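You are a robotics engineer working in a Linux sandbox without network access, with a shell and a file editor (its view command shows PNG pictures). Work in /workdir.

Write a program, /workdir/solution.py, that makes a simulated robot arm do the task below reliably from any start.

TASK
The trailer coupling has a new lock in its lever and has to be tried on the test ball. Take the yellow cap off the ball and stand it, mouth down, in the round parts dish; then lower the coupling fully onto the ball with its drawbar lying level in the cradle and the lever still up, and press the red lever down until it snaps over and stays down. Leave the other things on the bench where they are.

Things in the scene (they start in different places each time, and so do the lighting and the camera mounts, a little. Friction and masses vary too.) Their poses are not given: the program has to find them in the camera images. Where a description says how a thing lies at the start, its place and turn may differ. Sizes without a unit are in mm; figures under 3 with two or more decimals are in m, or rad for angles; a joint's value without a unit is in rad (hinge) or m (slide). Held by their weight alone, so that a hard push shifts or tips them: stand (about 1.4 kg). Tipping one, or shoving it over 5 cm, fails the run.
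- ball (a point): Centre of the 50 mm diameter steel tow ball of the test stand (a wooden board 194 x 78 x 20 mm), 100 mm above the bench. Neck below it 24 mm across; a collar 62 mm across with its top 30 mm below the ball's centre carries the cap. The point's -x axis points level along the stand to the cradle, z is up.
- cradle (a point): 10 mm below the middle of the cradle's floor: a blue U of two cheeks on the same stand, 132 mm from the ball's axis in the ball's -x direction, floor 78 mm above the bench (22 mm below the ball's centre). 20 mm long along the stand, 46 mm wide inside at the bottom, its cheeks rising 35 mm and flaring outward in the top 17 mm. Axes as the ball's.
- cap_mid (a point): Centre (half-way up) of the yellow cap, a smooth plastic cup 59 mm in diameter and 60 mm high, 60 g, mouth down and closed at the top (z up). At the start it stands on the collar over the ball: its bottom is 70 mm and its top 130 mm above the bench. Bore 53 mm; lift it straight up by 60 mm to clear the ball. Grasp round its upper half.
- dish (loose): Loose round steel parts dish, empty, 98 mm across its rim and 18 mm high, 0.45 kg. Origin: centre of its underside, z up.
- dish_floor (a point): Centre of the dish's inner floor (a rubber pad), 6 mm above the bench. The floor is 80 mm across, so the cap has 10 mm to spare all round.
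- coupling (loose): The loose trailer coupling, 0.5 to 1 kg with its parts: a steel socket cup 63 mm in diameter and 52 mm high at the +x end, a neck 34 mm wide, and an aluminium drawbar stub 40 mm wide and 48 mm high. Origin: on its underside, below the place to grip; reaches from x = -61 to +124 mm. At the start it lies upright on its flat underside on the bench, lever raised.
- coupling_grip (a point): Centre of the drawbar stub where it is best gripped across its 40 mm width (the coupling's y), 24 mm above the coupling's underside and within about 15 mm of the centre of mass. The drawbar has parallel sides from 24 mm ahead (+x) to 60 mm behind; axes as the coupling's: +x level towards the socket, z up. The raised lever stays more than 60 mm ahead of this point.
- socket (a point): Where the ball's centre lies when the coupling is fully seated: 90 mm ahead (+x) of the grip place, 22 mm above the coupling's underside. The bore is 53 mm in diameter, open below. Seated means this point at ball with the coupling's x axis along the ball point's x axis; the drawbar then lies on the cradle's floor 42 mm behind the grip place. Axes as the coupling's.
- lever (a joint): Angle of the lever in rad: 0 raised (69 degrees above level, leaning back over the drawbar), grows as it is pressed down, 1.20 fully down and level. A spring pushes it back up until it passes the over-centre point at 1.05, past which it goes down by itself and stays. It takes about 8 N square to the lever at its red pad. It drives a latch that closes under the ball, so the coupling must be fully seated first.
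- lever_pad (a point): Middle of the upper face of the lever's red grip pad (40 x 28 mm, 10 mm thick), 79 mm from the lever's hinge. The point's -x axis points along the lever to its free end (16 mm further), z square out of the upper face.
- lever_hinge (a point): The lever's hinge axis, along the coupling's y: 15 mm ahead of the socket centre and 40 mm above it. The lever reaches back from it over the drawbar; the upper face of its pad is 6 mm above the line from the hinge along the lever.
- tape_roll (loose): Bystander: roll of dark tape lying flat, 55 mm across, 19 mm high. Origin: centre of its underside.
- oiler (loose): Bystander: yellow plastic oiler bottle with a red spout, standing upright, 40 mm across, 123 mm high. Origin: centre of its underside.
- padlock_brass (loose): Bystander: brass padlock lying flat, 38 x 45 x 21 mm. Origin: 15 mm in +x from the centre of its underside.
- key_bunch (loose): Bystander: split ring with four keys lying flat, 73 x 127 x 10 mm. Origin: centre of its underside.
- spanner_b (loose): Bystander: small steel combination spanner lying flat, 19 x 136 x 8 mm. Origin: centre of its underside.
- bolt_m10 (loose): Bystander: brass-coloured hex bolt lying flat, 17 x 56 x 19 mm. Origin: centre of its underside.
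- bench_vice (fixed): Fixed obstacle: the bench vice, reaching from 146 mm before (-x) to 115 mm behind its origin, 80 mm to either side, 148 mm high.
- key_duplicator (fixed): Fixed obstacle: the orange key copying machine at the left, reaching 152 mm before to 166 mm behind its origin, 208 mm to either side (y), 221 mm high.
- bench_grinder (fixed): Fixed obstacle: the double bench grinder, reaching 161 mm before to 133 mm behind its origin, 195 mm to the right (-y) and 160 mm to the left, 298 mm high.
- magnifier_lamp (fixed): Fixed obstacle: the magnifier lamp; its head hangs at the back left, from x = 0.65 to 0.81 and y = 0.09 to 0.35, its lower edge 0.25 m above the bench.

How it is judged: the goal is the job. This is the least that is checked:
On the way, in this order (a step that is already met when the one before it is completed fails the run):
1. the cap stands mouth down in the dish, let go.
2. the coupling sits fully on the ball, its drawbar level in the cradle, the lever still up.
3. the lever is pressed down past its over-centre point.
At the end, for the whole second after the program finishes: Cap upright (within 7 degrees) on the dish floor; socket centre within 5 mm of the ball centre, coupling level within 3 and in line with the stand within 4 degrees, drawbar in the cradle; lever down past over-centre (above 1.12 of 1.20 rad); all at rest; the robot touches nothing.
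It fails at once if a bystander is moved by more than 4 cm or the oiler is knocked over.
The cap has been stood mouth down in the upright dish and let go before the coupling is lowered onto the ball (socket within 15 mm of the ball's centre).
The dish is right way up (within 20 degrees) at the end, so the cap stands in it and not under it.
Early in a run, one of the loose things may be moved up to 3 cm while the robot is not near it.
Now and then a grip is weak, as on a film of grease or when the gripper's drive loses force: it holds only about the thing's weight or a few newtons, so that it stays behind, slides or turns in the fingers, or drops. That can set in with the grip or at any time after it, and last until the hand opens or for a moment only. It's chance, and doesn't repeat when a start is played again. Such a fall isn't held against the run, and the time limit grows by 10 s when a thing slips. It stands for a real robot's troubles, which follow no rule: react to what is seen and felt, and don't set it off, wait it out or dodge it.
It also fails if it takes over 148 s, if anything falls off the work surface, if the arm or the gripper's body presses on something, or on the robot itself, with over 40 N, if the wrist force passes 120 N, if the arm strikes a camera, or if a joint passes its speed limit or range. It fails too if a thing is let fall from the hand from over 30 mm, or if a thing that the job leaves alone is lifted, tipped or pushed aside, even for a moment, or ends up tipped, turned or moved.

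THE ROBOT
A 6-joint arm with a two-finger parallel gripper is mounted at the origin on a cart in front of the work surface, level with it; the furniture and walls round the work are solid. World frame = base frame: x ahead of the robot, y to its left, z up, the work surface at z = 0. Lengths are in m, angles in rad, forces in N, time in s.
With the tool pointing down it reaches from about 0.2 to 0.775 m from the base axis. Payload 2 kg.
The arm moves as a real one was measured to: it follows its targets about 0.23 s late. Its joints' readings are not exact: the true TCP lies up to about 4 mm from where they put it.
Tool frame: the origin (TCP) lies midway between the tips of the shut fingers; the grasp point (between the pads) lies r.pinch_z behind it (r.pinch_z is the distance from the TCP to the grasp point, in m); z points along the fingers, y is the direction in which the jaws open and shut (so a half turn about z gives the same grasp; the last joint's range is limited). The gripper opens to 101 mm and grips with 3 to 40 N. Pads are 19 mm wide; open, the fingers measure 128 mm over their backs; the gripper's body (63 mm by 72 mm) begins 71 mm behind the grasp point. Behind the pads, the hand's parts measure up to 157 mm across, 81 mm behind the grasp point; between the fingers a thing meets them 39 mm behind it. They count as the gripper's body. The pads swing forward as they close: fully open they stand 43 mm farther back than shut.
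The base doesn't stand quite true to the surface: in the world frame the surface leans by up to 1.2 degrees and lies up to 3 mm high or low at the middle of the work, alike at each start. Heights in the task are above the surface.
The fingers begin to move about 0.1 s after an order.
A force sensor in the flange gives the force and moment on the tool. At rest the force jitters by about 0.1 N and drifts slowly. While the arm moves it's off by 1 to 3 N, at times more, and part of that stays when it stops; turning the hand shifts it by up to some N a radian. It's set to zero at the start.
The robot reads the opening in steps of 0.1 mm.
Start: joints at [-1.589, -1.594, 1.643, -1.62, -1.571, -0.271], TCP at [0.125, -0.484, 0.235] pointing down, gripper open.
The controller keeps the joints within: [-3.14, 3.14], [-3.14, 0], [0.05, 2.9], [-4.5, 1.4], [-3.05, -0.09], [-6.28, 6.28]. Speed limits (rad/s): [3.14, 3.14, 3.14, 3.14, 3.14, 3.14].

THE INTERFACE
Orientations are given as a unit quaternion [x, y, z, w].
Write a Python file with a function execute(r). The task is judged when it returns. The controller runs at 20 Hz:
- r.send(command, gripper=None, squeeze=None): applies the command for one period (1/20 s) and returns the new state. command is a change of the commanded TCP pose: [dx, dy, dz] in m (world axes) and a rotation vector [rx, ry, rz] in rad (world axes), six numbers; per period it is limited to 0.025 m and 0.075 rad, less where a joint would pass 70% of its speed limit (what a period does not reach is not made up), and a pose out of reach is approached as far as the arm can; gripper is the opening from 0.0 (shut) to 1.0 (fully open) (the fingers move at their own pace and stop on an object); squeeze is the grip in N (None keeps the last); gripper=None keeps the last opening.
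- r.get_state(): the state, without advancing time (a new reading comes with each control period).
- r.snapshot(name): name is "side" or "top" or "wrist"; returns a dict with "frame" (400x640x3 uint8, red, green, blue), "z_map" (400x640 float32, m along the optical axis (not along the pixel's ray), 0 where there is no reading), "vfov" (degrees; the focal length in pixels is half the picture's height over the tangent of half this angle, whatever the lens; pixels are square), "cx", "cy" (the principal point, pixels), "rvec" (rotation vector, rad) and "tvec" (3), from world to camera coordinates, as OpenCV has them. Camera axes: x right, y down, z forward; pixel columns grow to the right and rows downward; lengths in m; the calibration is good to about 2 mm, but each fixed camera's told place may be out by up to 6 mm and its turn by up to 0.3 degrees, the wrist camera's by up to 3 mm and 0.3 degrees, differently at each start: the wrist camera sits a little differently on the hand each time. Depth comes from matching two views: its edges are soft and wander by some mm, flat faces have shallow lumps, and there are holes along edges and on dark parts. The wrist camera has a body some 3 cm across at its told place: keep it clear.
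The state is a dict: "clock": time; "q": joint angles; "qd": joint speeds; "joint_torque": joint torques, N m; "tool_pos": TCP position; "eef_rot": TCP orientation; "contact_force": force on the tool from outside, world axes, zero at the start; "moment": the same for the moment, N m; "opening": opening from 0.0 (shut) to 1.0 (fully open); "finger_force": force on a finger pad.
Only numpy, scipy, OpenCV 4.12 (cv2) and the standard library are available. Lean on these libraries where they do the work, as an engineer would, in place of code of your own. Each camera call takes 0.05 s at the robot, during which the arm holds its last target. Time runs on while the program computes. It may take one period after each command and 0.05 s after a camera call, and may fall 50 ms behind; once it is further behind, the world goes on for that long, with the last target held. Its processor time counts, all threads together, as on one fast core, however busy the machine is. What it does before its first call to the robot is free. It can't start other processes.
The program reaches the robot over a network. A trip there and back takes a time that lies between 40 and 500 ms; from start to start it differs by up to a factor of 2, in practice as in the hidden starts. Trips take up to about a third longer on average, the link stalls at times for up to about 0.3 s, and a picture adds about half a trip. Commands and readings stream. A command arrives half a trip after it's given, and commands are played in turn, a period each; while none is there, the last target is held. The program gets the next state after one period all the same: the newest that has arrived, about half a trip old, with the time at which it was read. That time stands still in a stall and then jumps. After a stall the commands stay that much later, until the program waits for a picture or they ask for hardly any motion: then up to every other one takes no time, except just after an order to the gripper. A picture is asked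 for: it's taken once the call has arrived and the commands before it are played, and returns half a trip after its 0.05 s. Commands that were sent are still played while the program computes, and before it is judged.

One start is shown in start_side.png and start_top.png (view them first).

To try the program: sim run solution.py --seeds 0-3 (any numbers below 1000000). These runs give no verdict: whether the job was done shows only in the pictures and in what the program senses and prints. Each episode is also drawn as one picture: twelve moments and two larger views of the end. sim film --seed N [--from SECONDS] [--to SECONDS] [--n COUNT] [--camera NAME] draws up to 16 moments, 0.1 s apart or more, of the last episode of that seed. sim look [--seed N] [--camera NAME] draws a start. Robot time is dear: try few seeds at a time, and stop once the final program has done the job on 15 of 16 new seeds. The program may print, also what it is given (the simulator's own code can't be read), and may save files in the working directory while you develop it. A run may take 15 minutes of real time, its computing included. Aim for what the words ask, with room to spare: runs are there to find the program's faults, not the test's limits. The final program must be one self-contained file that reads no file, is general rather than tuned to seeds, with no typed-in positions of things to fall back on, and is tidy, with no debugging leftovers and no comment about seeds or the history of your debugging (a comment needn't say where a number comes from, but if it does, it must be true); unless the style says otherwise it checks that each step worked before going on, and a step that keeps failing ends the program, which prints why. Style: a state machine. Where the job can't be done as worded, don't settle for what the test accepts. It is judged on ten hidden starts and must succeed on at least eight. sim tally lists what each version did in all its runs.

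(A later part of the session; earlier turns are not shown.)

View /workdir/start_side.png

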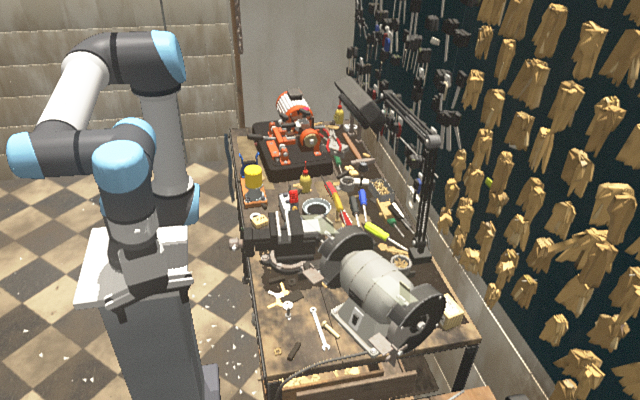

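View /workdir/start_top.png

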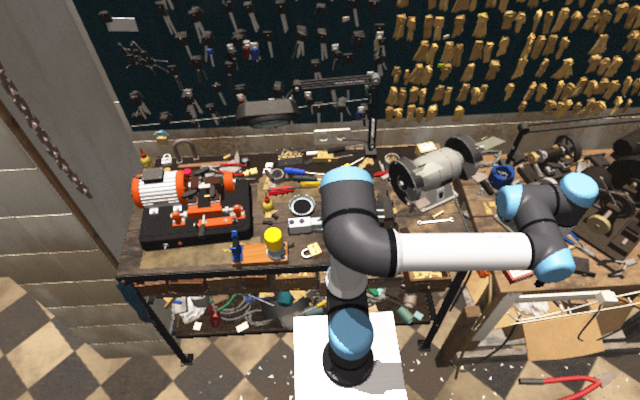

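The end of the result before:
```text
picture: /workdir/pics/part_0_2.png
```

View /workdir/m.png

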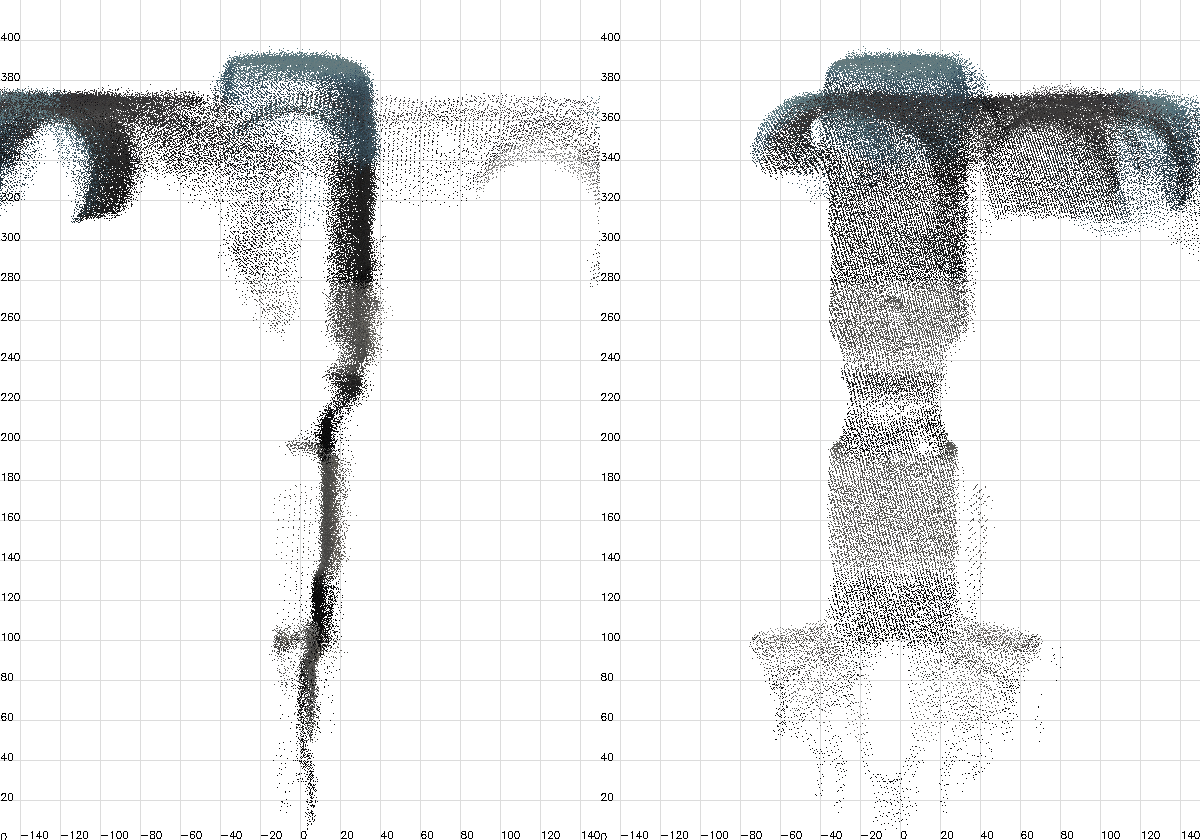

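```bash
cd /workdir; cat > solution.py <<'E'
"""Take the cap off the tow ball, seat the trailer coupling on it and press its lever down.

A state machine (class Job) drives the work. Things are located by fitting simple solid
models to the wrist camera's depth; grasps and paths are chosen for their clearance from
what the camera has seen. Every step is checked by sight or by force before the next begins.

Lengths are in mm and poses are 4x4 matrices in the bench frame: the base frame, tilted and
shifted so that z = 0 is the measured bench top.
"""
from itertools import product

import cv2
import numpy as np
from scipy import ndimage
from scipy.optimize import least_squares
from scipy.spatial.transform import Rotation

PERIOD = 0.05
TIME_LIMIT = 148.0
MAX_FAILURES = 4                       # of any one state
FULL_OPENING = 101.0
WORK_LOW, WORK_HIGH = np.array([280.0, -330.0]), np.array([800.0, 580.0])
SURVEY_SPOTS = [(500, -80, 330), (470, 150, 330), (420, 390, 320)]
SURVEY_HEADING = -np.pi / 2
LOOK_HEIGHT = 190.0                    # of the TCP: above the vice and the coupling's lever

CAP_DIAMETER, CAP_HEIGHT, CAP_SQUEEZE = 59.0, 60.0, 20.0
DISH_FLOOR = 6.0
BALL_HEIGHT = 100.0
BAR_WIDTH, BAR_SQUEEZE = 40.0, 40.0
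SOCKET = np.array([90.0, 0.0, 22.0])   # in the coupling's frame
HINGE = SOCKET + [15.0, 0.0, 40.0]
LEVER_RAISED = np.radians(69.0)
PAD_RADIUS, PAD_FACE = 79.0, 6.0
FINGER_HALF_WIDTH = 9.5


class StepFailed(Exception):
    """A step did not work; `resume` names the state to go on with (None: give up)."""

    def __init__(self, reason, resume):
        super().__init__(reason)
        self.resume = resume


# ---------------------------------------------------------------------------- poses

def pose(position=(0, 0, 0), rotvec=(0, 0, 0)):
    matrix = np.eye(4)
    matrix[:3, :3] = Rotation.from_rotvec(rotvec).as_matrix()
    matrix[:3, 3] = position
    return matrix


def upright(position, heading=0.0):
    return pose(position, (0, 0, heading))


def shifted(frame, offset):
    return pose(offset) @ frame


def at_height(frame, z):
    return shifted(frame, (0, 0, z - frame[2, 3]))


def place(frame, points):
    return np.asarray(points) @ frame[:3, :3].T + frame[:3, 3]


def local(frame, points):
    return (np.asarray(points) - frame[:3, 3]) @ frame[:3, :3]


def heading_of(frame):
    return np.arctan2(frame[1, 0], frame[0, 0])


def tilt_of(frame):
    """Angle between the frame's z axis and the vertical, in degrees."""
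    return np.degrees(np.arccos(np.clip(frame[2, 2], -1, 1)))


def difference(start, end):
    """Translation and rotation vector (fixed axes) that lead from one pose to another."""
    turn = Rotation.from_matrix(end[:3, :3] @ start[:3, :3].T).as_rotvec()
    return np.r_[end[:3, 3] - start[:3, 3], turn]


def advanced(start, step):
    end = pose(start[:3, 3] + step[:3], step[3:])
    end[:3, :3] = end[:3, :3] @ start[:3, :3]
    return end


def along(waypoints, spacing=12.0):
    """Poses at about the given spacing along a polyline of poses."""
    poses = [waypoints[0]]
    for start, end in zip(waypoints, waypoints[1:]):
        step = difference(start, end)
        count = int((np.linalg.norm(step[:3]) + 100 * np.linalg.norm(step[3:])) / spacing) + 1
        poses += [advanced(start, step * k / count) for k in range(1, count + 1)]
    return poses


# Turns an upright frame into a hand that points down, its camera on the frame's -x side.
HAND_DOWN = pose(rotvec=(0, np.pi, 0))


def hand_at(position, heading):
    return upright(position, heading) @ HAND_DOWN


# ---------------------------------------------------------------------------- solid models
# Each model gives the signed distance from its surface for points in its own frame.

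def _solid(*excess):
    outside = np.sqrt(sum(np.maximum(e, 0) ** 2 for e in excess))
    return outside + np.minimum(np.maximum.reduce(excess), 0)


def _beyond(value, low, high):
    return np.maximum(low - value, value - high)


def box(p, x, y, z):
    """A box, together with its mirror image in the plane y = 0."""
    return _solid(_beyond(p[:, 0], *x), _beyond(np.abs(p[:, 1]), *y), _beyond(p[:, 2], *z))


def cylinder(p, x, radius, z):
    return _solid(np.hypot(p[:, 0] - x, p[:, 1]) - radius, _beyond(p[:, 2], *z))


def wall(u, v, start, end, thickness):
    """A plate seen edge-on as a line segment in the (u, v) plane."""
    du, dv = end[0] - start[0], end[1] - start[1]
    t = np.clip(((u - start[0]) * du + (v - start[1]) * dv) / (du * du + dv * dv), 0, 1)
    return np.hypot(u - start[0] - t * du, v - start[1] - t * dv) - thickness / 2


def union(*parts):
    return np.minimum.reduce(parts)


def cap_model(p):
    """Origin at the cap's centre, mouth towards -z."""
    return np.maximum(cylinder(p, 0, 29.5, (-30, 30)), -cylinder(p, 0, 26.5, (-60, 27)))


def dish_model(p):
    rim = wall(np.hypot(p[:, 0], p[:, 1]), p[:, 2], (42, 5), (47.5, 16.5), 3)
    return union(cylinder(p, 0, 42, (0, DISH_FLOOR)), rim)


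def coupling_model(p):
    """The coupling without its lever."""
    return union(box(p, (-60, 24), (-20, 20), (0, 48)),
                 box(p, (20, 70), (-17, 17), (0, 45)),
                 cylinder(p, -46, 8, (40, 56)),
                 cylinder(p, -10, 8, (40, 56)),
                 cylinder(p, 90, 21.5, (10, 42)) - 10)


def coupling_bulk(p):
    """The coupling with its raised lever."""
    lever = _solid(wall(p[:, 0], p[:, 2], (105, 62), (72, 148), 14), np.abs(p[:, 1]) - 14)
    return union(coupling_model(p), lever)


def stand_model(p):
    """Origin at the ball's centre."""
    flare = wall(np.abs(p[:, 1]), p[:, 2], (26, -4), (34, 11), 6)
    return union(np.linalg.norm(p, axis=1) - 25,
                 cylinder(p, 0, 31, (-36, -30)),
                 box(p, (-154, 40), (-39, 39), (-100, -80)),
                 box(p, (-142, -122), (-29, 29), (-80, -22)),
                 box(p, (-142, -122), (23, 29), (-22, -4)),
                 _solid(flare, _beyond(p[:, 0], -142, -122)))


def hand_model(p, opening):
    """Fingers, links, body, wrist and camera in the tool frame."""
    half = opening / 2
    tip = -np.interp(opening, [0, 40, 60, 76, 90, 101], [0, 6, 12, 20, 31, 43])
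    link = wall(np.abs(p[:, 1]), p[:, 2], (half + 14, tip - 48), (16, -100), 30)
    return union(box(p, (-10, 10), (half, half + 14), (tip - 40, tip)),
                 _solid(link, np.abs(p[:, 0]) - 12),
                 box(p, (-25, 25), (-36, 36), (-210, -86)),
                 cylinder(p, 0, 42, (-400, -210)),
                 np.linalg.norm(p - [94, 24, -173], axis=1) - 25)


def lamp_distance(p):
    return _solid(_beyond(p[:, 0], 650, 810), _beyond(p[:, 1], 90, 350), 250 - p[:, 2])


# ---------------------------------------------------------------------------- point clouds

class Cloud:
    """Points with their colours (OpenCV's hue, saturation, value)."""

    def __init__(self, points, hsv):
        self.points, self.hsv = points, hsv

    def __getitem__(self, keep):
        return Cloud(self.points[keep], self.hsv[keep])

    def __add__(self, other):
        return Cloud(np.vstack([self.points, other.points]), np.vstack([self.hsv, other.hsv]))

    def __len__(self):
        return len(self.points)

    def thinned(self, voxel):
        """The first point of each voxel."""
        keys = np.floor(self.points / voxel).astype(np.int64) @ [1 << 24, 1 << 12, 1]
        return self[np.unique(keys, return_index=True)[1]]

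    def near(self, centre, radius):
        offset = self.points[:, :2] - centre[:2]
        return self[np.hypot(offset[:, 0], offset[:, 1]) < radius]

    def without(self, model, frame, margin):
        return self[model(local(frame, self.points)) > margin]

    def coloured(self, hue, spread, saturation):
        off_hue = np.abs((self.hsv[:, 0].astype(int) - hue + 90) % 180 - 90)
        return self[(off_hue <= spread) & (self.hsv[:, 1] > saturation) & (self.hsv[:, 2] > 35)]

    def yellow(self):
        return self.coloured(27, 7, 70)

    def blue(self):
        return self.coloured(110, 14, 90)

    def red(self):
        return self.coloured(0, 7, 100)

    def cells(self, size):
        return tuple(((self.points[:, :2] - WORK_LOW) / size).astype(int).T)

    def height_map(self, size):
        heights = np.zeros(((WORK_HIGH - WORK_LOW) / size).astype(int) + 1, np.float32)
        np.maximum.at(heights, self.cells(size), self.points[:, 2].astype(np.float32))
        return cv2.morphologyEx(heights, cv2.MORPH_CLOSE, np.ones((3, 3), np.uint8))


class View:
    """One wrist picture: `cloud` is what it shows of the work area, less the hand."""

    def __init__(self, shot, bench, hand, opening):
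        self.hand = hand
        self.depth = shot["z_map"] * 1000
        self.focal = self.depth.shape[0] / 2 / np.tan(np.radians(shot["vfov"]) / 2)
        self.centre = np.array([shot["cx"], shot["cy"]])
        to_camera = pose(1000 * np.ravel(shot["tvec"]), np.ravel(shot["rvec"]))
        self.camera = np.linalg.inv(to_camera @ bench)

        window = np.ones((3, 3), np.uint8)
        self.nearest = cv2.erode(np.where(self.depth > 0, self.depth, np.float32(1e4)), window)
        step = cv2.dilate(self.depth, window) - self.nearest
        rows, cols = np.nonzero((self.depth > 0) & (step < 0.03 * self.depth))
        z = self.depth[rows, cols]
        rays = np.c_[(np.c_[cols, rows] - self.centre) / self.focal, np.ones(len(z))]
        points = place(self.camera, rays * z[:, None])
        hsv = cv2.cvtColor(shot["frame"], cv2.COLOR_RGB2HSV)[rows, cols]
        inside = np.all((points[:, :2] > WORK_LOW) & (points[:, :2] < WORK_HIGH), axis=1)
        cloud = Cloud(points, hsv)[inside & (points[:, 2] > -25)].thinned(1.5)
        self.cloud = cloud.without(lambda p: hand_model(p, opening), hand, 4)

    def sees_through(self, points):
        """Which of the points lie in space that this picture shows to be empty."""
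        p = local(self.camera, points)
        z = np.maximum(p[:, 2], 1)
        col, row = np.rint(p[:, :2] / z[:, None] * self.focal + self.centre).astype(int).T
        rows, cols = self.depth.shape
        shown = (col >= 0) & (col < cols) & (row >= 0) & (row < rows)
        beyond = self.nearest[row.clip(0, rows - 1), col.clip(0, cols - 1)]
        return shown & (beyond > z + 8) & (beyond < 1e4)


class Scene:
    """What has been seen so far; a new view erases whatever it sees through."""

    def __init__(self):
        self.cloud = Cloud(np.empty((0, 3)), np.empty((0, 3), np.uint8))

    def add(self, view, cloud):
        kept = self.cloud[~view.sees_through(self.cloud.points)]
        self.cloud = (cloud[cloud.points[:, 2] > 3] + kept).thinned(2.5)

    def remove(self, model, frame):
        self.cloud = self.cloud.without(model, frame, 9)

    def obstacles(self, *ignored):
        """Points that stand above the bench, except those of the (model, pose) pairs given."""
        cloud = self.cloud[self.cloud.points[:, 2] > 10]
        for model, frame in ignored:
            cloud = cloud.without(model, frame, 9)
        _, voxel, count = np.unique(np.floor(cloud.points / 8).astype(np.int64) @ [1 << 24, 1 << 12, 1],
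                                    return_inverse=True, return_counts=True)
        return cloud[count[voxel] > 2].thinned(5).points


def clearance(obstacles, hands, opening, load=None):
    """Least distance of the hand and its load (model, pose in the hand) from any obstacle."""
    least = 50.0
    for hand in hands:
        offset = obstacles - hand[:3, 3]
        nearby = (offset[:, 0] ** 2 + offset[:, 1] ** 2 < 150 ** 2) & (offset[:, 2] > -70)
        p = local(hand, obstacles[nearby])
        least = hand_model(p, opening).min(initial=least)
        if load:
            least = load[0](local(load[1], p)).min(initial=least)
        spheres = place(hand, [(0, -30, -100), (0, 30, -100), (0, 0, -230), (0, 0, -380), (94, 24, -173)])
        least = min(least, (lamp_distance(spheres) - [25, 25, 35, 35, 15]).min())
    return least


def best_option(options, wanted):
    """From (cost, measure of clearance, result) triples, the cheapest once want of room is added."""
    best, lowest = None, np.inf
    for cost, room, result in sorted(options, key=lambda option: option[0]):
        if cost >= lowest:
            break
        cost += max(0.0, wanted - room())
        if cost < lowest:
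            best, lowest = result, cost
    return best


# ---------------------------------------------------------------------------- finding things

ANY_POSE, ON_BENCH, ROUND, ROUND_ON_BENCH = range(6), (0, 1, 2, 5), range(5), range(3)


class Fit:
    """A model fitted to a cloud, starting from a guess and moving along the given freedoms.

    `area` (mm2) is how much of its surface was seen, `share` the part of the points near the
    model that lie on it.
    """

    def __init__(self, model, cloud, guess, freedoms, gates=(12, 6, 3)):
        self.pose, self.area, self.share = guess, 0.0, 0.0
        cloud = cloud.near(guess[:3, 3], 190)
        cloud = cloud[(cloud.points[:, 2] > 3) & (model(local(guess, cloud.points)) < gates[0] + 15)]
        freedoms = list(freedoms)

        def change(values):
            step = np.zeros(6)
            step[freedoms] = values
            return pose(step[:3], step[3:] / 60)

        for gate in gates:
            p = local(self.pose, cloud.points)
            p = p[np.abs(model(p)) < gate]
            if len(p) < 40:
                return
            p = p[::len(p) // 1500 + 1]
            result = least_squares(lambda values: model(local(change(values), p)), np.zeros(len(freedoms)),
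                                   loss="cauchy", f_scale=gate / 4, ftol=1e-4, max_nfev=15)
            self.pose = self.pose @ change(result.x)
        distance = np.abs(model(local(self.pose, cloud.thinned(3).points)))
        self.area = 9.0 * np.sum(distance < 2)
        self.share = np.sum(distance < 2) / max(1, np.sum(distance < 7))

    @property
    def score(self):
        return self.area * self.share ** 2


def best_fit(fits, area, share):
    """Pose of the best of the fits that are good enough, or None."""
    good = [fit for fit in fits if fit.area > area and fit.share > share]
    return max(good, key=lambda fit: fit.score).pose if good else None


def bench_plane(points):
    """Pose of the bench top, from points of which most lie on it."""
    points = points[np.abs(points[:, 2]) < 12][::10]
    design = np.c_[points[:, :2], np.ones(len(points))]
    on_plane = np.ones(len(points), bool)
    for gate in (6, 4, 3, 2, 2, 1.5, 1.5):
        slope = np.linalg.lstsq(design[on_plane], points[on_plane, 2], rcond=None)[0]
        on_plane = np.abs(design @ slope - points[:, 2]) < gate
    return pose((0, 0, slope[2]), (slope[1], -slope[0], 0))


def template_peaks(heights, template, mask, count):
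    """The best places for a square template, as (mean squared error, cell of its centre)."""
    half = template.shape[0] // 2
    padded = cv2.copyMakeBorder(heights, half, half, half, half, cv2.BORDER_REPLICATE)
    error = cv2.matchTemplate(padded, template.astype(np.float32), cv2.TM_SQDIFF,
                              mask=mask.astype(np.float32)) / mask.sum()
    cells = np.argwhere(error == ndimage.minimum_filter(error, 9))
    errors = error[tuple(cells.T)]
    return [(errors[k], cells[k]) for k in np.argsort(errors)[:count]]


def find_cap(cloud):
    yellow = cloud.yellow()
    labels, count = ndimage.label(yellow.height_map(4) > 30)
    label_of = labels[yellow.cells(4)]
    fits = []
    for label in range(1, count + 1):
        patch = yellow[label_of == label]
        if np.sum(labels == label) < 80:
            continue
        top = np.percentile(patch.points[:, 2], 95)
        centre = np.r_[patch.points[patch.points[:, 2] > top - 12, :2].mean(axis=0), top - 30]
        patch = yellow.near(centre, 55)
        fits.append(Fit(cap_model, patch, upright(centre), ROUND))
        if fits[-1].share < 0.9:
            fallen = [upright(centre, k * np.pi / 3) @ pose(rotvec=(0, np.pi / 2, 0)) for k in range(6)]
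            fits += [Fit(cap_model, patch, guess, ROUND) for guess in fallen + [pose(centre, (np.pi, 0, 0))]]
    return best_fit(fits, 2200, 0.8)


def find_dish(cloud):
    size = 2.5
    radius = np.hypot(*np.mgrid[-24:25, -24:25]) * size
    template = np.interp(radius, [40, 46, 49, 52], [DISH_FLOOR, 17, 17, 3])
    heights = np.clip(cloud.height_map(size), 3, 20)
    guesses = [upright(np.r_[WORK_LOW + (cell + 0.5) * size, 0])
               for _, cell in template_peaks(heights, template, radius < 56, 3)]
    fits = [Fit(dish_model, cloud, guess, ROUND_ON_BENCH, (6, 3)) for guess in guesses]
    return best_fit([fit for fit in fits if abs(fit.pose[2, 3]) < 3], 3500, 0.6)


def find_coupling(cloud):
    """The coupling, standing upright on the bench at any heading."""
    size, middle = 4.0, 30.0
    heights = np.clip(cloud.height_map(size), 25, 60)
    grid = np.mgrid[-27:28, -27:28].reshape(2, -1).T * size
    peaks = []
    for heading in np.radians(np.arange(0, 360, 10)):
        centred = upright((0, 0, 0), heading) @ pose((-middle, 0, 0))
        distance = coupling_model(local(centred, np.c_[grid, np.full(len(grid), 25.0)])).reshape(55, 55)
        error, cell = template_peaks(heights, np.where(distance < 2, 50, 25), distance < 14, 1)[0]
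        peaks.append((error, shifted(centred, np.r_[WORK_LOW + (cell + 0.5) * size, 0])))
    peaks.sort(key=lambda peak: peak[0])
    return best_fit([Fit(coupling_model, cloud, guess, ANY_POSE) for _, guess in peaks[:4]], 4500, 0.65)


def track_coupling(cloud, expected):
    """The coupling near where it is expected; it may have slid or swung about the grip."""
    fits = [Fit(coupling_model, cloud, expected, ANY_POSE)]
    if fits[0].share < 0.8 or fits[0].area < 3000:
        pivot = pose((0, 0, 30))
        for pitch, drop in product(np.radians([-45, -20, 0, 20, 45]), (0, 15)):
            swung = shifted(expected, (0, 0, -drop)) @ pivot @ pose(rotvec=(0, pitch, 0)) @ np.linalg.inv(pivot)
            fits.append(Fit(coupling_model, cloud, swung, ANY_POSE))
    return best_fit(fits, 2500, 0.7)


def stand_heading(cloud, ball):
    """Heading of the stand, from the blue cradle."""
    offset = cloud.blue().points - ball
    offset = offset[(np.abs(np.hypot(offset[:, 0], offset[:, 1]) - 134) < 22) & (offset[:, 2] > -30)]
    if len(offset) < 15:
        return None
    middle = offset.mean(axis=0)
    return np.arctan2(-middle[1], -middle[0])


def lever_angle(cloud, coupling):
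    """The lever's angle, from its red pad, or None if the pad is not in sight."""
    p = local(coupling, cloud.red().points) - HINGE
    radius = np.hypot(p[:, 0], p[:, 2])
    on_pad = (np.abs(p[:, 1]) < 16) & (np.abs(radius - PAD_RADIUS) < 20) & (p[:, 2] > -8) & (p[:, 0] < 0)
    if on_pad.sum() < 15:
        return None
    slope = np.arctan2(p[on_pad, 2], -p[on_pad, 0]) - np.arcsin(PAD_FACE / radius[on_pad])
    return LEVER_RAISED - np.median(slope)


# ---------------------------------------------------------------------------- the arm

class Arm:
    """Motion, gripper and readings in the bench frame."""

    def __init__(self, robot):
        self.robot = robot
        self.bench = np.eye(4)
        self.state = robot.get_state()
        self.target = self.hand

    def set_bench(self, bench):
        self.target = np.linalg.inv(bench) @ self.bench @ self.target
        self.bench = bench

    @property
    def hand(self):
        turn = Rotation.from_quat(self.state["eef_rot"]).as_rotvec()
        return np.linalg.inv(self.bench) @ pose(1000 * np.asarray(self.state["tool_pos"]), turn)

    @property
    def force(self):
        return np.asarray(self.state["contact_force"]) @ self.bench[:3, :3]

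    @property
    def opening(self):
        return self.state["opening"] * FULL_OPENING

    @property
    def clock(self):
        return self.state["clock"]

    def step(self, target=None, **gripper):
        """One control period."""
        target = self.target if target is None else target
        change = difference(self.bench @ self.target, self.bench @ target)
        self.state = self.robot.send(np.r_[change[:3] / 1000, change[3:]], **gripper)
        self.target = target

    def move(self, *waypoints, speed=250.0, stop=None, within=0.5):
        """Pass smoothly through the waypoints and come to rest `within` mm of the last.

        Returns False if `stop()` came true; the arm then returns to where that was sensed.
        """
        start = self.target
        corners = np.array([difference(start, point) for point in (start, *waypoints)])
        legs = np.diff(corners, axis=0)
        durations = np.maximum(np.linalg.norm(legs[:, :3], axis=1) / speed, np.linalg.norm(legs[:, 3:], axis=1) / 1.1)
        times = np.r_[0, np.cumsum(durations + 1e-6)]
        blend = int(np.clip(speed / 30, 1, 7)) if times[-1] > PERIOD else 1
        ticks = np.arange(2 - blend, np.ceil(times[-1] / PERIOD) + blend) * PERIOD
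        path = [np.convolve(np.interp(ticks, times, axis), np.ones(blend) / blend, "valid") for axis in corners.T]
        for offset in np.transpose(path):
            self.step(advanced(start, offset))
            if stop and stop():
                return self._halt()
        return self._settle(within, stop)

    def _settle(self, within, stop=None):
        deadline = self.clock + 1.6
        while self.clock < deadline:
            error = difference(self.hand, self.target)
            if np.linalg.norm(error[:3]) + 100 * np.linalg.norm(error[3:]) < within:
                break
            self.step()
            if stop and stop():
                return self._halt()
        return True

    def _halt(self):
        self.move(self.hand, speed=200.0)
        return False

    def pushed(self, limit):
        """A stop condition: the force has changed by more than `limit` from what it is now."""
        before = self.force
        return lambda: np.linalg.norm(self.force - before) > limit

    def mean_force(self, periods=3):
        forces = []
        for _ in range(periods):
            self.step()
            forces.append(self.force)
        return np.mean(forces, axis=0)

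    def set_fingers(self, opening, squeeze=None, wait=True):
        """Order an opening; wait until the fingers have reached it or stand still on a thing."""
        self.step(gripper=opening / FULL_OPENING, squeeze=squeeze)
        first, since, last = self.opening, self.clock, self.opening
        deadline = self.clock + 3.0
        while wait and self.clock < deadline and abs(self.opening - opening) > 0.7:
            self.step()
            if abs(self.opening - last) > 0.15:
                since, last = self.clock, self.opening
            elif abs(last - first) > 1 and self.clock > since + 0.25:
                break

    def view(self):
        shot = self.robot.snapshot("wrist")
        self.state = self.robot.get_state()
        return View(shot, self.bench, self.hand, self.opening)


# ---------------------------------------------------------------------------- the job

class Job:
    """The state machine. Each state is a method that returns the name of the next state."""

    def __init__(self, robot):
        self.arm = Arm(robot)
        self.scene = Scene()
        self.cap = self.dish = self.stand = self.coupling = None   # poses, as last seen
        self.in_hand = None                                        # pose of the load in the tool frame
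        self.release_opening = None
        self.free_force = None                                     # force reading with the load hanging free

    def run(self):
        state, failures = "survey", {}
        while state != "done":
            if self.arm.clock > TIME_LIMIT + 20:
                print(f"Gave up before {state}: out of time.")
                return
            print(f"{self.arm.clock:6.1f} s  {state}")
            try:
                state = getattr(self, state)()
            except StepFailed as failure:
                failures[state] = failures.get(state, 0) + 1
                print(f"{self.arm.clock:6.1f} s  {state} failed: {failure}")
                if failure.resume is None or failures[state] >= MAX_FAILURES:
                    print(f"Gave up in {state}: {failure}.")
                    return
                state = failure.resume
        print(f"{self.arm.clock:6.1f} s  done: cap in the dish, coupling seated, lever down")

    # ------------------------------------------------------------------ shared moves

    def look(self):
        view = self.arm.view()
        self.scene.add(view, view.cloud)
        return view.cloud

    def travel(self, goal, lowest=LOOK_HEIGHT, load=None, stop=None, within=0.5):
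        """Rise, cross over at the lowest height that is clear, and end above or at the goal."""
        arm, obstacles = self.arm, self.scene.obstacles()
        start, opening = arm.target, arm.opening
        options = []
        for rise in range(0, 130, 15):
            crossing = [at_height(start, lowest + rise), at_height(goal, lowest + rise)]
            options.append((rise / 15, lambda c=crossing: clearance(obstacles, along(c, 20), opening, load), crossing))
        first, second = best_option(options, 20)
        if first[2, 3] > start[2, 3] + 1:
            if not arm.move(first, stop=stop, within=8):
                return False
        route = [at_height(second, max(second[2, 3], min(start[2, 3], goal[2, 3])))]
        if not load:
            route.append(goal)
        return arm.move(*route, speed=300.0, stop=stop, within=within)

    def look_from(self, frame, ahead, height=LOOK_HEIGHT):
        """Look from over a point `ahead` along the frame's heading, the camera behind it."""
        heading = heading_of(frame)
        spot = place(upright(frame[:3, 3], heading), (ahead, 0, 0))
        self.travel(hand_at((*spot[:2], height), heading), lowest=height, within=1.0)
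        return self.look()

    def look_everywhere(self):
        self.arm.move(at_height(self.arm.target, SURVEY_SPOTS[0][2]), within=20)
        for spot in SURVEY_SPOTS:
            self.arm.move(hand_at(spot, SURVEY_HEADING), speed=350.0, within=1.5)
            self.look()

    def descend(self, goal, resume):
        """Lower the open hand to a grasp, the last stretch slowly."""
        arm = self.arm
        arm.move(at_height(goal, arm.target[2, 3]), within=3)
        stop = arm.pushed(12)
        if not (arm.move(shifted(goal, (0, 0, 45)), speed=160.0, stop=stop, within=40)
                and arm.move(goal, speed=60.0, stop=stop, within=1.0)):
            self.withdraw()
            raise StepFailed("the hand met something on its way down", resume)

    def withdraw(self):
        self.arm.move(at_height(self.arm.target, max(LOOK_HEIGHT, self.arm.target[2, 3])), within=10)

    def let_go(self):
        self.arm.set_fingers(self.release_opening)
        self.in_hand = None
        self.withdraw()

    def touch_down(self, goal, support, speed):
        """Lower the load to about `goal`, until `support` N of it is borne. Says if that came about."""
        arm = self.arm
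        free = arm.mean_force()
        if not arm.move(shifted(goal, (0, 0, 1.5)), speed=speed, stop=arm.pushed(support + 12), within=0.3):
            return False
        for _ in range(8):
            if arm.mean_force(2)[2] - free[2] > support:
                return True
            arm.move(shifted(arm.target, (0, 0, -1)), within=0.3)
        return False

    def lost(self, width):
        """A stop condition: the fingers are no longer held apart by the load."""
        return lambda: self.arm.opening < width - 6

    # ------------------------------------------------------------------ survey

    def survey(self):
        arm = self.arm
        if self.scene.cloud.points.size:
            self.look_everywhere()
        else:
            first = hand_at(SURVEY_SPOTS[0], SURVEY_HEADING)
            step = difference(arm.target, first)
            midway = at_height(advanced(arm.target, 0.35 * step), first[2, 3] + 20)
            arm.move(midway, first, speed=350.0, within=1.5)
            arm.set_bench(bench_plane(arm.view().cloud.points))
            self.look_everywhere()
        cloud = self.scene.cloud
        self.cap, self.dish, self.coupling = find_cap(cloud), find_dish(cloud), find_coupling(cloud)
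        for name in ("cap", "dish", "coupling"):
            if getattr(self, name) is None:
                raise StepFailed(f"the {name} was not found", "survey")
        ball = np.r_[self.cap[:2, 3], BALL_HEIGHT]
        heading = stand_heading(cloud, ball)
        if heading is None:
            raise StepFailed("the cradle was not found", "survey")
        self.stand = upright(ball, heading)
        return "pick_cap"

    # ------------------------------------------------------------------ the cap

    def cap_grasp(self, cap, openings, obstacles):
        """Hand pose and opening with the most room round a cap that stands at `cap`."""
        options = []
        for turn, opening in product((0, -20, 20, -40, 40, -60, 60, -90, 90), openings):
            hand = hand_at(cap[:3, 3] - [0, 0, 14], SURVEY_HEADING + np.radians(turn))
            path = along([hand, at_height(hand, LOOK_HEIGHT)])
            options.append((abs(turn) / 20 + (openings[0] - opening) / 4,
                            lambda p=path, o=opening: clearance(obstacles, p, o), (hand, opening)))
        return best_option(options, 16)

    def pick_cap(self):
        arm = self.arm
        arm.set_fingers(82, wait=False)
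        cloud = self.look_from(upright(self.cap[:3, 3], SURVEY_HEADING), 25)
        cap = find_cap(cloud.near(self.cap[:3, 3], 90))
        if cap is None:
            raise StepFailed("the cap is not where it was", "seek_cap")
        self.cap = cap
        if tilt_of(cap) > 25:
            raise StepFailed("the cap has fallen over", None)
        if cap[2, 3] > BALL_HEIGHT - 10:
            self.stand[:2, 3] = cap[:2, 3]
        hand, opening = self.cap_grasp(cap, (82, 74), self.scene.obstacles((cap_model, cap)))
        arm.set_fingers(opening, wait=False)
        self.descend(hand, "pick_cap")
        self.release_opening = opening
        arm.set_fingers(0, CAP_SQUEEZE)
        if abs(arm.opening - CAP_DIAMETER) > 4:
            self.let_go()
            raise StepFailed("the fingers did not close on the cap", "pick_cap")
        self.scene.remove(cap_model, cap)
        self.in_hand = np.linalg.inv(hand) @ upright(cap[:3, 3])
        if not arm.move(shifted(hand, (0, 0, 75)), speed=100.0, stop=self.lost(CAP_DIAMETER), within=3):
            self.let_go()
            raise StepFailed("the cap stayed behind", "pick_cap")
        return "place_cap"

    def look_with_cap(self):
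        """Measure how the cap sits in the hand; returns the rest of the picture."""
        view = self.arm.view()
        expected = view.hand @ self.in_hand
        yellow = view.cloud.yellow()
        fits = [Fit(cap_model, yellow, shifted(expected, (0, 0, -drop)), ROUND) for drop in (0, 15)]
        cap = best_fit(fits, 1200, 0.75)
        if cap is None or self.lost(CAP_DIAMETER)():
            self.cap = expected
            self.let_go()
            raise StepFailed("the cap slipped out of the hand", "seek_cap")
        self.in_hand = np.linalg.inv(view.hand) @ cap
        rest = view.cloud.without(cap_model, cap, 9)
        self.scene.add(view, rest)
        return rest

    def cap_hand(self, centre, heading):
        """Hand pose that stands the held cap upright with its centre at `centre`."""
        hand = hand_at((0, 0, 0), heading)
        level = Rotation.align_vectors([[0, 0, 1]], [(hand @ self.in_hand)[:3, 2]])[0]
        hand = pose(rotvec=level.as_rotvec()) @ hand
        return shifted(hand, centre - (hand @ self.in_hand)[:3, 3])

    def place_cap(self):
        arm = self.arm
        resting = pose((0, 0, DISH_FLOOR + CAP_HEIGHT / 2))
        obstacles = self.scene.obstacles((dish_model, self.dish))
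        hand, self.release_opening = self.cap_grasp(self.dish @ resting, (74, 68), obstacles)
        heading = heading_of(hand @ HAND_DOWN)
        if not self.travel(hand, 120, (cap_model, self.in_hand), self.lost(CAP_DIAMETER), within=1.5):
            self.cap = arm.hand @ self.in_hand
            self.let_go()
            raise StepFailed("the cap dropped on the way", "seek_cap")
        self.look_with_cap()
        dish = find_dish(self.scene.cloud.near(self.dish[:3, 3], 110))
        if dish is None:
            raise StepFailed("the dish is not where it was", "place_cap")
        self.dish = dish
        goal = self.cap_hand((dish @ resting)[:3, 3], heading)
        arm.move(at_height(goal, arm.target[2, 3]), shifted(goal, (0, 0, 25)), speed=150.0, within=1.5)
        self.look_with_cap()
        goal = self.cap_hand((dish @ resting)[:3, 3], heading)
        self.touch_down(goal, 2.0, 35.0)
        self.cap = arm.hand @ self.in_hand
        self.let_go()
        return "check_cap"

    def check_cap(self):
        cloud = self.look()
        cap = find_cap(cloud.near(self.dish[:3, 3], 100))
        if cap is None:
            raise StepFailed("the cap is not at the dish", "seek_cap")
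        self.cap = cap
        self.dish = Fit(dish_model, cloud.without(cap_model, cap, 4), self.dish, ROUND_ON_BENCH, (6, 3)).pose
        if not self.cap_in_dish():
            raise StepFailed("the cap does not stand on the dish's floor", "pick_cap")
        return "measure_stand"

    def cap_in_dish(self):
        x, y, z = local(self.dish, self.cap[:3, 3])
        return np.hypot(x, y) < 12 and abs(z - DISH_FLOOR - CAP_HEIGHT / 2) < 4 and tilt_of(self.cap) < 5

    def seek_cap(self):
        self.arm.set_fingers(FULL_OPENING, wait=False)
        self.look_everywhere()
        cap, dish = find_cap(self.scene.cloud), find_dish(self.scene.cloud)
        if cap is None:
            raise StepFailed("the cap was not found", "seek_cap")
        self.cap, self.dish = cap, self.dish if dish is None else dish
        return "measure_stand" if self.cap_in_dish() else "pick_cap"

    # ------------------------------------------------------------------ the coupling

    def measure_stand(self):
        cloud = self.look_from(self.stand, -30).without(coupling_bulk, self.coupling, 4)
        heading = stand_heading(cloud, self.stand[:3, 3])
        guesses = [self.stand] + ([] if heading is None else [upright(self.stand[:3, 3], heading)])
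        stand = best_fit([Fit(stand_model, cloud, guess, ON_BENCH) for guess in guesses], 6000, 0.6)
        if stand is None:
            raise StepFailed("the stand was not recognised", "measure_stand")
        self.stand = stand
        return "pick_coupling"

    def coupling_grasp(self):
        """Hand pose and opening for the drawbar, with room at the pick and on the stand."""
        obstacles = self.scene.obstacles((coupling_bulk, self.coupling))
        options = []
        for ahead, height, lean, opening in product((0, 6, 12, -8), (13, 20), (0, 7, 14, -10), (62, 54)):
            grasp = pose((ahead, 0, height + 20), (0, np.radians(lean), 0)) @ pose((0, 0, -20)) @ HAND_DOWN
            hand = self.coupling @ grasp
            path = along([hand, shifted(hand, (0, 0, 130))])

            def room(path=path, opening=opening):
                return min(clearance(obstacles, path, opening), clearance(obstacles, path[:1], BAR_WIDTH))

            cost = abs(ahead) / 4 + (height - 13) / 5 + abs(lean) / 5 + (62 - opening) / 5
            options.append((cost, room, (hand, opening)))
        return best_option(options, 13)

    def pick_coupling(self):
        arm = self.arm
        arm.set_fingers(62, wait=False)
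        cloud = self.look_from(self.coupling, 25, max(LOOK_HEIGHT, self.coupling[2, 3] + 180))
        coupling = track_coupling(cloud, self.coupling)
        if coupling is None:
            coupling = find_coupling(self.scene.cloud)
        if coupling is None:
            raise StepFailed("the coupling is not where it was", "seek_coupling")
        self.coupling = coupling
        if tilt_of(coupling) > 30:
            raise StepFailed("the coupling has fallen over", None)
        if (lever_angle(cloud, coupling) or 0) > 0.5:
            raise StepFailed("the lever is down, so the latch bars the ball", None)
        hand, self.release_opening = self.coupling_grasp()
        arm.set_fingers(self.release_opening, wait=False)
        self.descend(hand, "pick_coupling")
        empty = arm.mean_force()
        arm.set_fingers(0, BAR_SQUEEZE)
        if abs(arm.opening - BAR_WIDTH) > 4:
            self.let_go()
            raise StepFailed("the fingers did not close on the drawbar", "pick_coupling")
        self.scene.remove(coupling_bulk, coupling)
        self.in_hand = np.linalg.inv(hand) @ coupling
        arm.move(shifted(hand, (0, 0, 15)), speed=50.0, within=1.0)
        self.weight = empty[2] - arm.mean_force()[2]
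        slid, turned = self.look_with_coupling()
        if self.weight < 3 or slid > 4 or turned > 4:
            arm.move(hand, speed=25.0, stop=arm.pushed(25))
            self.let_go()
            raise StepFailed("the coupling slipped as it was lifted", "pick_coupling")
        return "carry_coupling"

    def look_with_coupling(self):
        """Measure how the coupling sits in the hand; returns how far it has slid and turned."""
        view = self.arm.view()
        expected = view.hand @ self.in_hand
        coupling = None if self.lost(BAR_WIDTH)() else track_coupling(view.cloud, expected)
        if coupling is None:
            self.let_go()
            raise StepFailed("the coupling slipped out of the hand", "seek_coupling")
        self.in_hand = np.linalg.inv(view.hand) @ coupling
        change = difference(expected, coupling)
        return abs(change[2]), np.degrees(np.linalg.norm(change[3:5]))

    def seated_hand(self):
        return self.stand @ pose(-SOCKET) @ np.linalg.inv(self.in_hand)

    def carry_coupling(self):
        arm = self.arm
        load = (coupling_bulk, self.in_hand)
        hover = shifted(self.seated_hand(), (0, 0, 60))
        obstacles = self.scene.obstacles()
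        options = []
        for aside in [(0, 0)] + [(20 * np.cos(a), 20 * np.sin(a)) for a in np.arange(8) * np.pi / 4]:
            start = shifted(arm.target, (*aside, 20))
            path = along([start, at_height(start, hover[2, 3])])
            options.append((np.hypot(*aside) / 7, lambda p=path: clearance(obstacles, p, BAR_WIDTH, load), path))
        path = best_option(options, 10)
        lost = self.lost(BAR_WIDTH)
        if not (arm.move(path[0], path[-1], speed=150.0, stop=lost, within=15)
                and self.travel(hover, hover[2, 3], load, lost, within=1.0)):
            self.let_go()
            raise StepFailed("the coupling dropped on the way", "seek_coupling")
        return "seat_coupling"

    def seat_coupling(self):
        arm = self.arm
        self.look_with_coupling()
        goal = self.seated_hand()
        if tilt_of(goal @ HAND_DOWN) > 25:
            raise StepFailed("the coupling has turned in the fingers", "put_back")
        arm.move(at_height(goal, max(arm.target[2, 3], goal[2, 3] + 55)), shifted(goal, (0, 0, 55)), speed=100.0)
        borne = self.touch_down(goal, 0.6 * self.weight, 30.0)
        if not borne and arm.hand[2, 3] > goal[2, 3] + 6:
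            arm.move(shifted(goal, (0, 0, 60)), speed=60.0)
            raise StepFailed("the coupling caught on its way down", "seat_coupling")
        self.coupling = arm.hand @ self.in_hand
        self.let_go()
        return "check_seat"

    def put_back(self):
        arm = self.arm
        rest = upright(self.coupling[:3, 3], heading_of(self.coupling))
        goal = rest @ pose((0, 0, 13)) @ HAND_DOWN
        self.travel(goal, arm.target[2, 3], (coupling_bulk, self.in_hand), within=2)
        arm.move(goal, speed=40.0, stop=arm.pushed(25))
        self.let_go()
        return "pick_coupling"

    def seek_coupling(self):
        self.arm.set_fingers(FULL_OPENING, wait=False)
        self.look_everywhere()
        coupling = find_coupling(self.scene.cloud)
        if coupling is None:
            coupling = track_coupling(self.scene.cloud, self.stand @ pose(-SOCKET))
        if coupling is None:
            raise StepFailed("the coupling was not found upright", "seek_coupling")
        self.coupling = coupling
        return "check_seat" if coupling[2, 3] > 50 else "measure_stand"

    def inspect(self):
        """Look at the coupling on the stand and make sure it is seated; returns the lever's angle."""
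        cloud = self.look_from(self.stand, -60, 255.0)
        coupling = track_coupling(cloud, self.coupling)
        if coupling is None:
            raise StepFailed("the coupling is not on the stand", "seek_coupling")
        self.coupling = coupling
        stand = Fit(stand_model, cloud.without(coupling_bulk, coupling, 3), self.stand, (0, 1, 5), (6, 3))
        if stand.area > 1500:
            self.stand = stand.pose
        error = difference(self.stand, coupling @ pose(SOCKET))
        if (abs(error[2]) > 3.5 or np.linalg.norm(error[:2]) > 6
                or tilt_of(coupling) > 2.5 or abs(np.degrees(error[5])) > 4):
            raise StepFailed("the coupling is not fully seated", "pick_coupling")
        return lever_angle(cloud, coupling)

    def check_seat(self):
        self.arm.set_fingers(0, BAR_SQUEEZE, wait=False)
        angle = self.inspect()
        if angle is None:
            raise StepFailed("the lever's pad is not in sight", "check_seat")
        return "press_lever"

    # ------------------------------------------------------------------ the lever

    def pressing_hand(self, angle, radius):
        """Hand pose whose shut fingertips have their rear edge on the pad of a lever at `angle`."""
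        lever = self.coupling @ pose(HINGE, (0, LEVER_RAISED - angle, 0))
        heading = heading_of(self.coupling)
        edge = upright(place(lever, (-radius, 0, PAD_FACE)), heading)
        return edge @ pose((FINGER_HALF_WIDTH, 0, 0)) @ HAND_DOWN

    def press_lever(self):
        arm = self.arm
        # The fingertips drift towards the hinge, so that friction holds the stand down.
        angles = np.linspace(-0.15, 1.14, 20)
        arc = [self.pressing_hand(*point) for point in zip(angles, np.linspace(85, 76, len(angles)))]
        arm.move(at_height(arc[0], arm.target[2, 3]), within=5)
        stop = arm.pushed(25)
        pressed = arm.move(arc[0], speed=80.0, stop=stop, within=2) and arm.move(*arc[1:], speed=35.0, stop=stop)
        if not pressed:
            reached = np.argmin([np.linalg.norm(difference(arm.target, point)) for point in arc])
            arm.move(*arc[reached::-1], speed=60.0, within=3)
        arm.move(at_height(arm.target, 255.0), speed=120.0, within=10)
        return "check_lever"

    def check_lever(self):
        angle = self.inspect()
        if angle is None:
            raise StepFailed("the lever's pad is not in sight", "check_lever")
        if angle < 1.12:
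            raise StepFailed("the lever did not stay down", "press_lever")
        return "done"


def execute(r):
    Job(r).run()
E
cat > offline.py <<'E'
import pickle,glob,time,sys,numpy as np
import solution as S
from solution import *
np.set_printoptions(precision=1,suppress=True)
def mk(c,bench):
    s=c['s'];h=np.linalg.inv(bench)@pose(1000*s['tool_pos'],Rotation.from_quat(s['eef_rot']).as_rotvec())
    return View(c,bench,h,s['opening']*101)
oi=Fit.__init__
def ni(self,m,*a,**k):
    t=time.process_time();oi(self,m,*a,**k);print('   fit',m.__name__,self.pose[:3,3],round(np.degrees(heading_of(self.pose)),1),round(tilt_of(self.pose),1),self.area,round(self.share,2),round(time.process_time()-t,2))
Fit.__init__=ni
if __name__=='__main__':
  for f in glob.glob('d/e[12]_*'):
    w=[c for c in pickle.load(open(f,'rb')) if c['n']=='wrist']
    w=w[5:8] if 'e2' in f else [w[0],w[2],w[5]]
    b=bench_plane(mk(w[0],np.eye(4)).cloud.points);sc=Scene();print(f)
    for c in w:
        t=time.process_time();v=mk(c,b);sc.add(v,v.cloud);print(len(v.cloud),len(sc.cloud),time.process_time()-t)
    for fn in (find_cap,find_dish,find_coupling):
        t=time.process_time();p=fn(sc.cloud);print(fn.__name__,None if p is None else p[:3,3],time.process_time()-t)
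E
python3 offline.py
```

```text
d/e1_83917.pkl
74932 27037 0.1722676470000002
79493 44891 0.19150626500000012
76151 58946 0.16292769100000015
   fit cap_model [386.3 212.3 102.9] -0.0 0.3 5121.0 0.97 0.08
   fit cap_model [496.8 146.7  32.7] -0.1 1.6 2889.0 0.79 0.08
   fit cap_model [490.1 149.4  32.7] -35.0 72.6 2358.0 0.65 0.08
   fit cap_model [496.7 139.3  35.5] 33.1 83.7 1971.0 0.63 0.03
   fit cap_model [502.7 137.1  35.2] -159.4 89.5 2394.0 0.66 0.02
   fit cap_model [500.1 142.5  34.4] -172.6 86.7 2709.0 0.73 0.02
   fit cap_model [496.1 149.1  34.3] -118.5 86.1 2916.0 0.79 0.01
   fit cap_model [494.7 149.8  33.4] -73.4 81.1 2844.0 0.77 0.02
   fit cap_model [493.5 148.6  32.7] -1.1 168.5 2052.0 0.74 0.02
   fit cap_model [653.9  62.7  44. ] 1.0 25.9 2412.0 0.74 0.02
   fit cap_model [656.5  65.   47.3] 39.7 84.7 2529.0 0.75 0.02
   fit cap_model [654.9  68.1  46.3] 57.7 83.7 2475.0 0.72 0.02
   fit cap_model [655.   66.9  46.4] -61.9 104.4 2475.0 0.71 0.02
   fit cap_model [651.8  68.3  43.7] -64.6 89.4 2610.0 0.78 0.02
   fit cap_model [653.1  68.4  44.8] 53.3 93.4 2592.0 0.75 0.02
   fit cap_model [656.3  65.2  47.6] -63.0 73.5 2448.0 0.69 0.02
   fit cap_model [655.3  65.4  46.8] 9.8 105.1 2430.0 0.69 0.02
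find_cap [386.3 212.3 102.9] 0.5294735340000001
   fit dish_model [ 659.7 -160.    -1.1] 0.0 0.0 8055.0 0.95 0.01
   fit dish_model [ 746.2 -165.1    3.5] 0.0 0.0 3708.0 0.57 0.01
   fit dish_model [ 748.5 -137.4   -1.3] 0.0 0.0 3672.0 0.52 0.01
find_dish [ 659.7 -160.    -1.1] 0.042919437000000116
   fit coupling_model [568.3 173.1  -0.6] -85.0 0.7 16767.0 0.73 0.03
   fit coupling_model [568.  173.2  -0.7] -85.1 1.0 16866.0 0.73 0.03
   fit coupling_model [569.9 114.    1.3] 93.7 3.4 9108.0 0.41 0.03
   fit coupling_model [570.  112.7   0.9] 92.9 3.3 9459.0 0.43 0.04
find_coupling [568.  173.2  -0.7] 0.25363945700000023
d/e1_74151.pkl
74228 26777 0.14336934499999998
79448 44000 0.17552187799999963
75056 56833 0.16186790099999993
   fit cap_model [490.   38.  100.1] -0.0 0.3 6948.0 1.0 0.06
   fit cap_model [578.1 231.7  32.5] 0.4 18.2 3150.0 0.73 0.08
   fit cap_model [577.4 231.2  31.5] -2.3 37.1 3357.0 0.74 0.08
   fit cap_model [577.1 233.2  35.3] 64.5 89.8 2538.0 0.57 0.06
   fit cap_model [570.8 238.9  34.5] -53.3 96.4 2529.0 0.56 0.02
   fit cap_model [581.2 231.5  38.9] 6.5 145.7 2907.0 0.66 0.02
   fit cap_model [584.1 232.1  35. ] -116.3 86.4 3249.0 0.76 0.02
   fit cap_model [574.5 237.5  35.2] -58.9 82.2 2790.0 0.63 0.02
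   fit cap_model [579.7 230.5  33.9] 1.8 144.3 3132.0 0.7 0.02
   fit cap_model [654.7  61.9  43.9] 1.5 28.9 2133.0 0.72 0.01
   fit cap_model [653.9  63.4  45.4] 50.9 86.0 2268.0 0.74 0.02
   fit cap_model [653.5  63.9  45.3] 53.9 85.9 2205.0 0.71 0.01
   fit cap_model [654.7  63.2  46.3] -65.9 104.8 2322.0 0.73 0.01
   fit cap_model [653.2  63.9  45.1] 40.1 93.6 2241.0 0.71 0.02
   fit cap_model [652.6  65.1  45. ] 59.3 93.9 2286.0 0.73 0.01
   fit cap_model [655.1  61.9  46.8] -65.1 74.7 2439.0 0.75 0.02
   fit cap_model [655.1  61.2  46.8] 7.9 104.9 2340.0 0.72 0.02
   fit cap_model [787.4  20.6  27.1] -0.1 4.5 1692.0 0.88 0.01
   fit cap_model [783.2  17.7  29.8] -57.6 90.3 1431.0 0.81 0.02
   fit cap_model [787.   19.4  28.6] 73.7 84.0 1620.0 0.83 0.01
   fit cap_model [788.6  20.8  29.6] 117.3 86.1 1485.0 0.74 0.01
   fit cap_model [785.4  18.9  29.3] -84.5 89.7 1512.0 0.82 0.01
   fit cap_model [785.   23.1  29.5] 63.9 92.0 1494.0 0.77 0.01
   fit cap_model [786.4  24.4  29.9] 117.4 93.5 1503.0 0.76 0.01
   fit cap_model [781.1  23.6  31.4] 29.1 97.4 1395.0 0.7 0.01
find_cap [490.   38.  100.1] 0.6267901119999997
   fit dish_model [586.   86.7  -1.5] 0.0 0.0 11214.0 0.92 0.02
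   fit dish_model [ 750.1 -165.5    3.6] 0.0 0.0 3474.0 0.6 0.01
   fit dish_model [791.2 290.7   5.9] 0.0 0.0 2862.0 0.55 0.01
find_dish [586.   86.7  -1.5] 0.044991227000000134
   fit coupling_model [391.4 342.2  -0. ] -87.8 4.3 8298.0 0.74 0.03
   fit coupling_model [391.8 342.3   0.1] -87.8 4.8 8316.0 0.74 0.03
   fit coupling_model [395.3 280.6   3.2] 91.3 3.9 5112.0 0.45 0.04
   fit coupling_model [557.7 -20.   -9.3] 140.5 9.0 4563.0 0.52 0.03
find_coupling [391.8 342.3   0.1] 0.2548294580000001
d/e2_24538.pkl
69356 23371 0.14232020199999962
79329 39421 0.1457774469999995
74589 57748 0.15918193300000016
   fit cap_model [524.3  29.  100.1] 0.0 0.2 6390.0 0.99 0.05
   fit cap_model [653.2  66.4  43.8] 0.7 23.9 2106.0 0.75 0.06
   fit cap_model [654.   67.   45.3] 27.9 86.2 2268.0 0.76 0.05
   fit cap_model [654.3  70.6  45.3] 54.7 85.6 2295.0 0.77 0.08
   fit cap_model [652.4  68.4  44.5] -62.5 98.0 2313.0 0.79 0.05
   fit cap_model [653.   66.9  44.8] 59.9 93.3 2232.0 0.75 0.01
   fit cap_model [652.3  68.9  44.6] 57.0 93.3 2232.0 0.74 0.01
   fit cap_model [653.1  67.9  44.8] -60.9 81.2 2304.0 0.78 0.01
   fit cap_model [652.6  68.4  44.6] 9.5 98.1 2322.0 0.79 0.02
find_cap [524.3  29.  100.1] 0.3466486920000005
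   fit dish_model [ 678. -129.   -1.] 0.0 0.0 10503.0 0.89 0.01
   fit dish_model [ 412.7 -273.9   -0.3] 0.0 0.0 3033.0 0.71 0.01
   fit dish_model [ 409.5 -238.4    0.9] 0.0 0.0 2043.0 0.67 0.01
find_dish [ 678. -129.   -1.] 0.03895358499999979
   fit coupling_model [383.7 413.3   1.1] -80.5 2.5 7308.0 0.76 0.04
   fit coupling_model [403.9 351.7   2.1] 105.7 12.6 4455.0 0.44 0.03
   fit coupling_model [582.2 -40.8  -3.8] 131.2 11.2 5157.0 0.47 0.04
   fit coupling_model [384.4 413.7   1.2] -81.1 3.2 7380.0 0.76 0.04
find_coupling [384.4 413.7   1.2] 0.2823095889999996
d/e1_85581.pkl
75847 27176 0.15933091099999963
79585 44671 0.16208008199999924
76187 57871 0.15744347899999944
   fit cap_model [522.4  28.4 100.2] 0.0 0.9 7272.0 0.99 0.05
   fit cap_model [654.1  67.9  43.8] 1.7 29.5 2142.0 0.75 0.06
   fit cap_model [653.8  66.2  45. ] -104.4 94.2 2313.0 0.8 0.06
   fit cap_model [653.7  67.6  45. ] -27.0 90.5 2286.0 0.78 0.08
   fit cap_model [652.7  68.5  44.8] -59.0 98.4 2277.0 0.77 0.04
   fit cap_model [653.9  67.   45. ] -121.9 81.9 2349.0 0.82 0.02
   fit cap_model [653.7  69.2  44.8] -67.6 88.7 2277.0 0.79 0.02
   fit cap_model [652.8  67.9  44.9] -57.7 81.5 2313.0 0.79 0.02
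   fit cap_model [620.   71.8  77.6] 1.6 121.9 1350.0 0.47 0.02
find_cap [522.4  28.4 100.2] 0.36809805200000056
   fit dish_model [ 675.3 -128.5   -1. ] 0.0 0.0 11709.0 0.86 0.01
   fit dish_model [367.8 143.1  -0.6] 0.0 0.0 1377.0 0.59 0.01
   fit dish_model [ 749.  -164.8    3.9] 0.0 0.0 4680.0 0.56 0.01
find_dish [ 675.3 -128.5   -1. ] 0.04159866599999962
   fit coupling_model [379.3 416.6   0.2] -79.9 2.2 7137.0 0.75 0.02
   fit coupling_model [575.5 -40.3  -4.4] 128.8 10.0 4608.0 0.41 0.03
   fit coupling_model [792.9 181.2   3.3] 150.8 6.9 4428.0 0.39 0.05
   fit coupling_model [574.9 -48.2  -3.8] 123.7 11.9 4725.0 0.48 0.05
find_coupling [379.3 416.6   0.2] 0.2841659200000004
```

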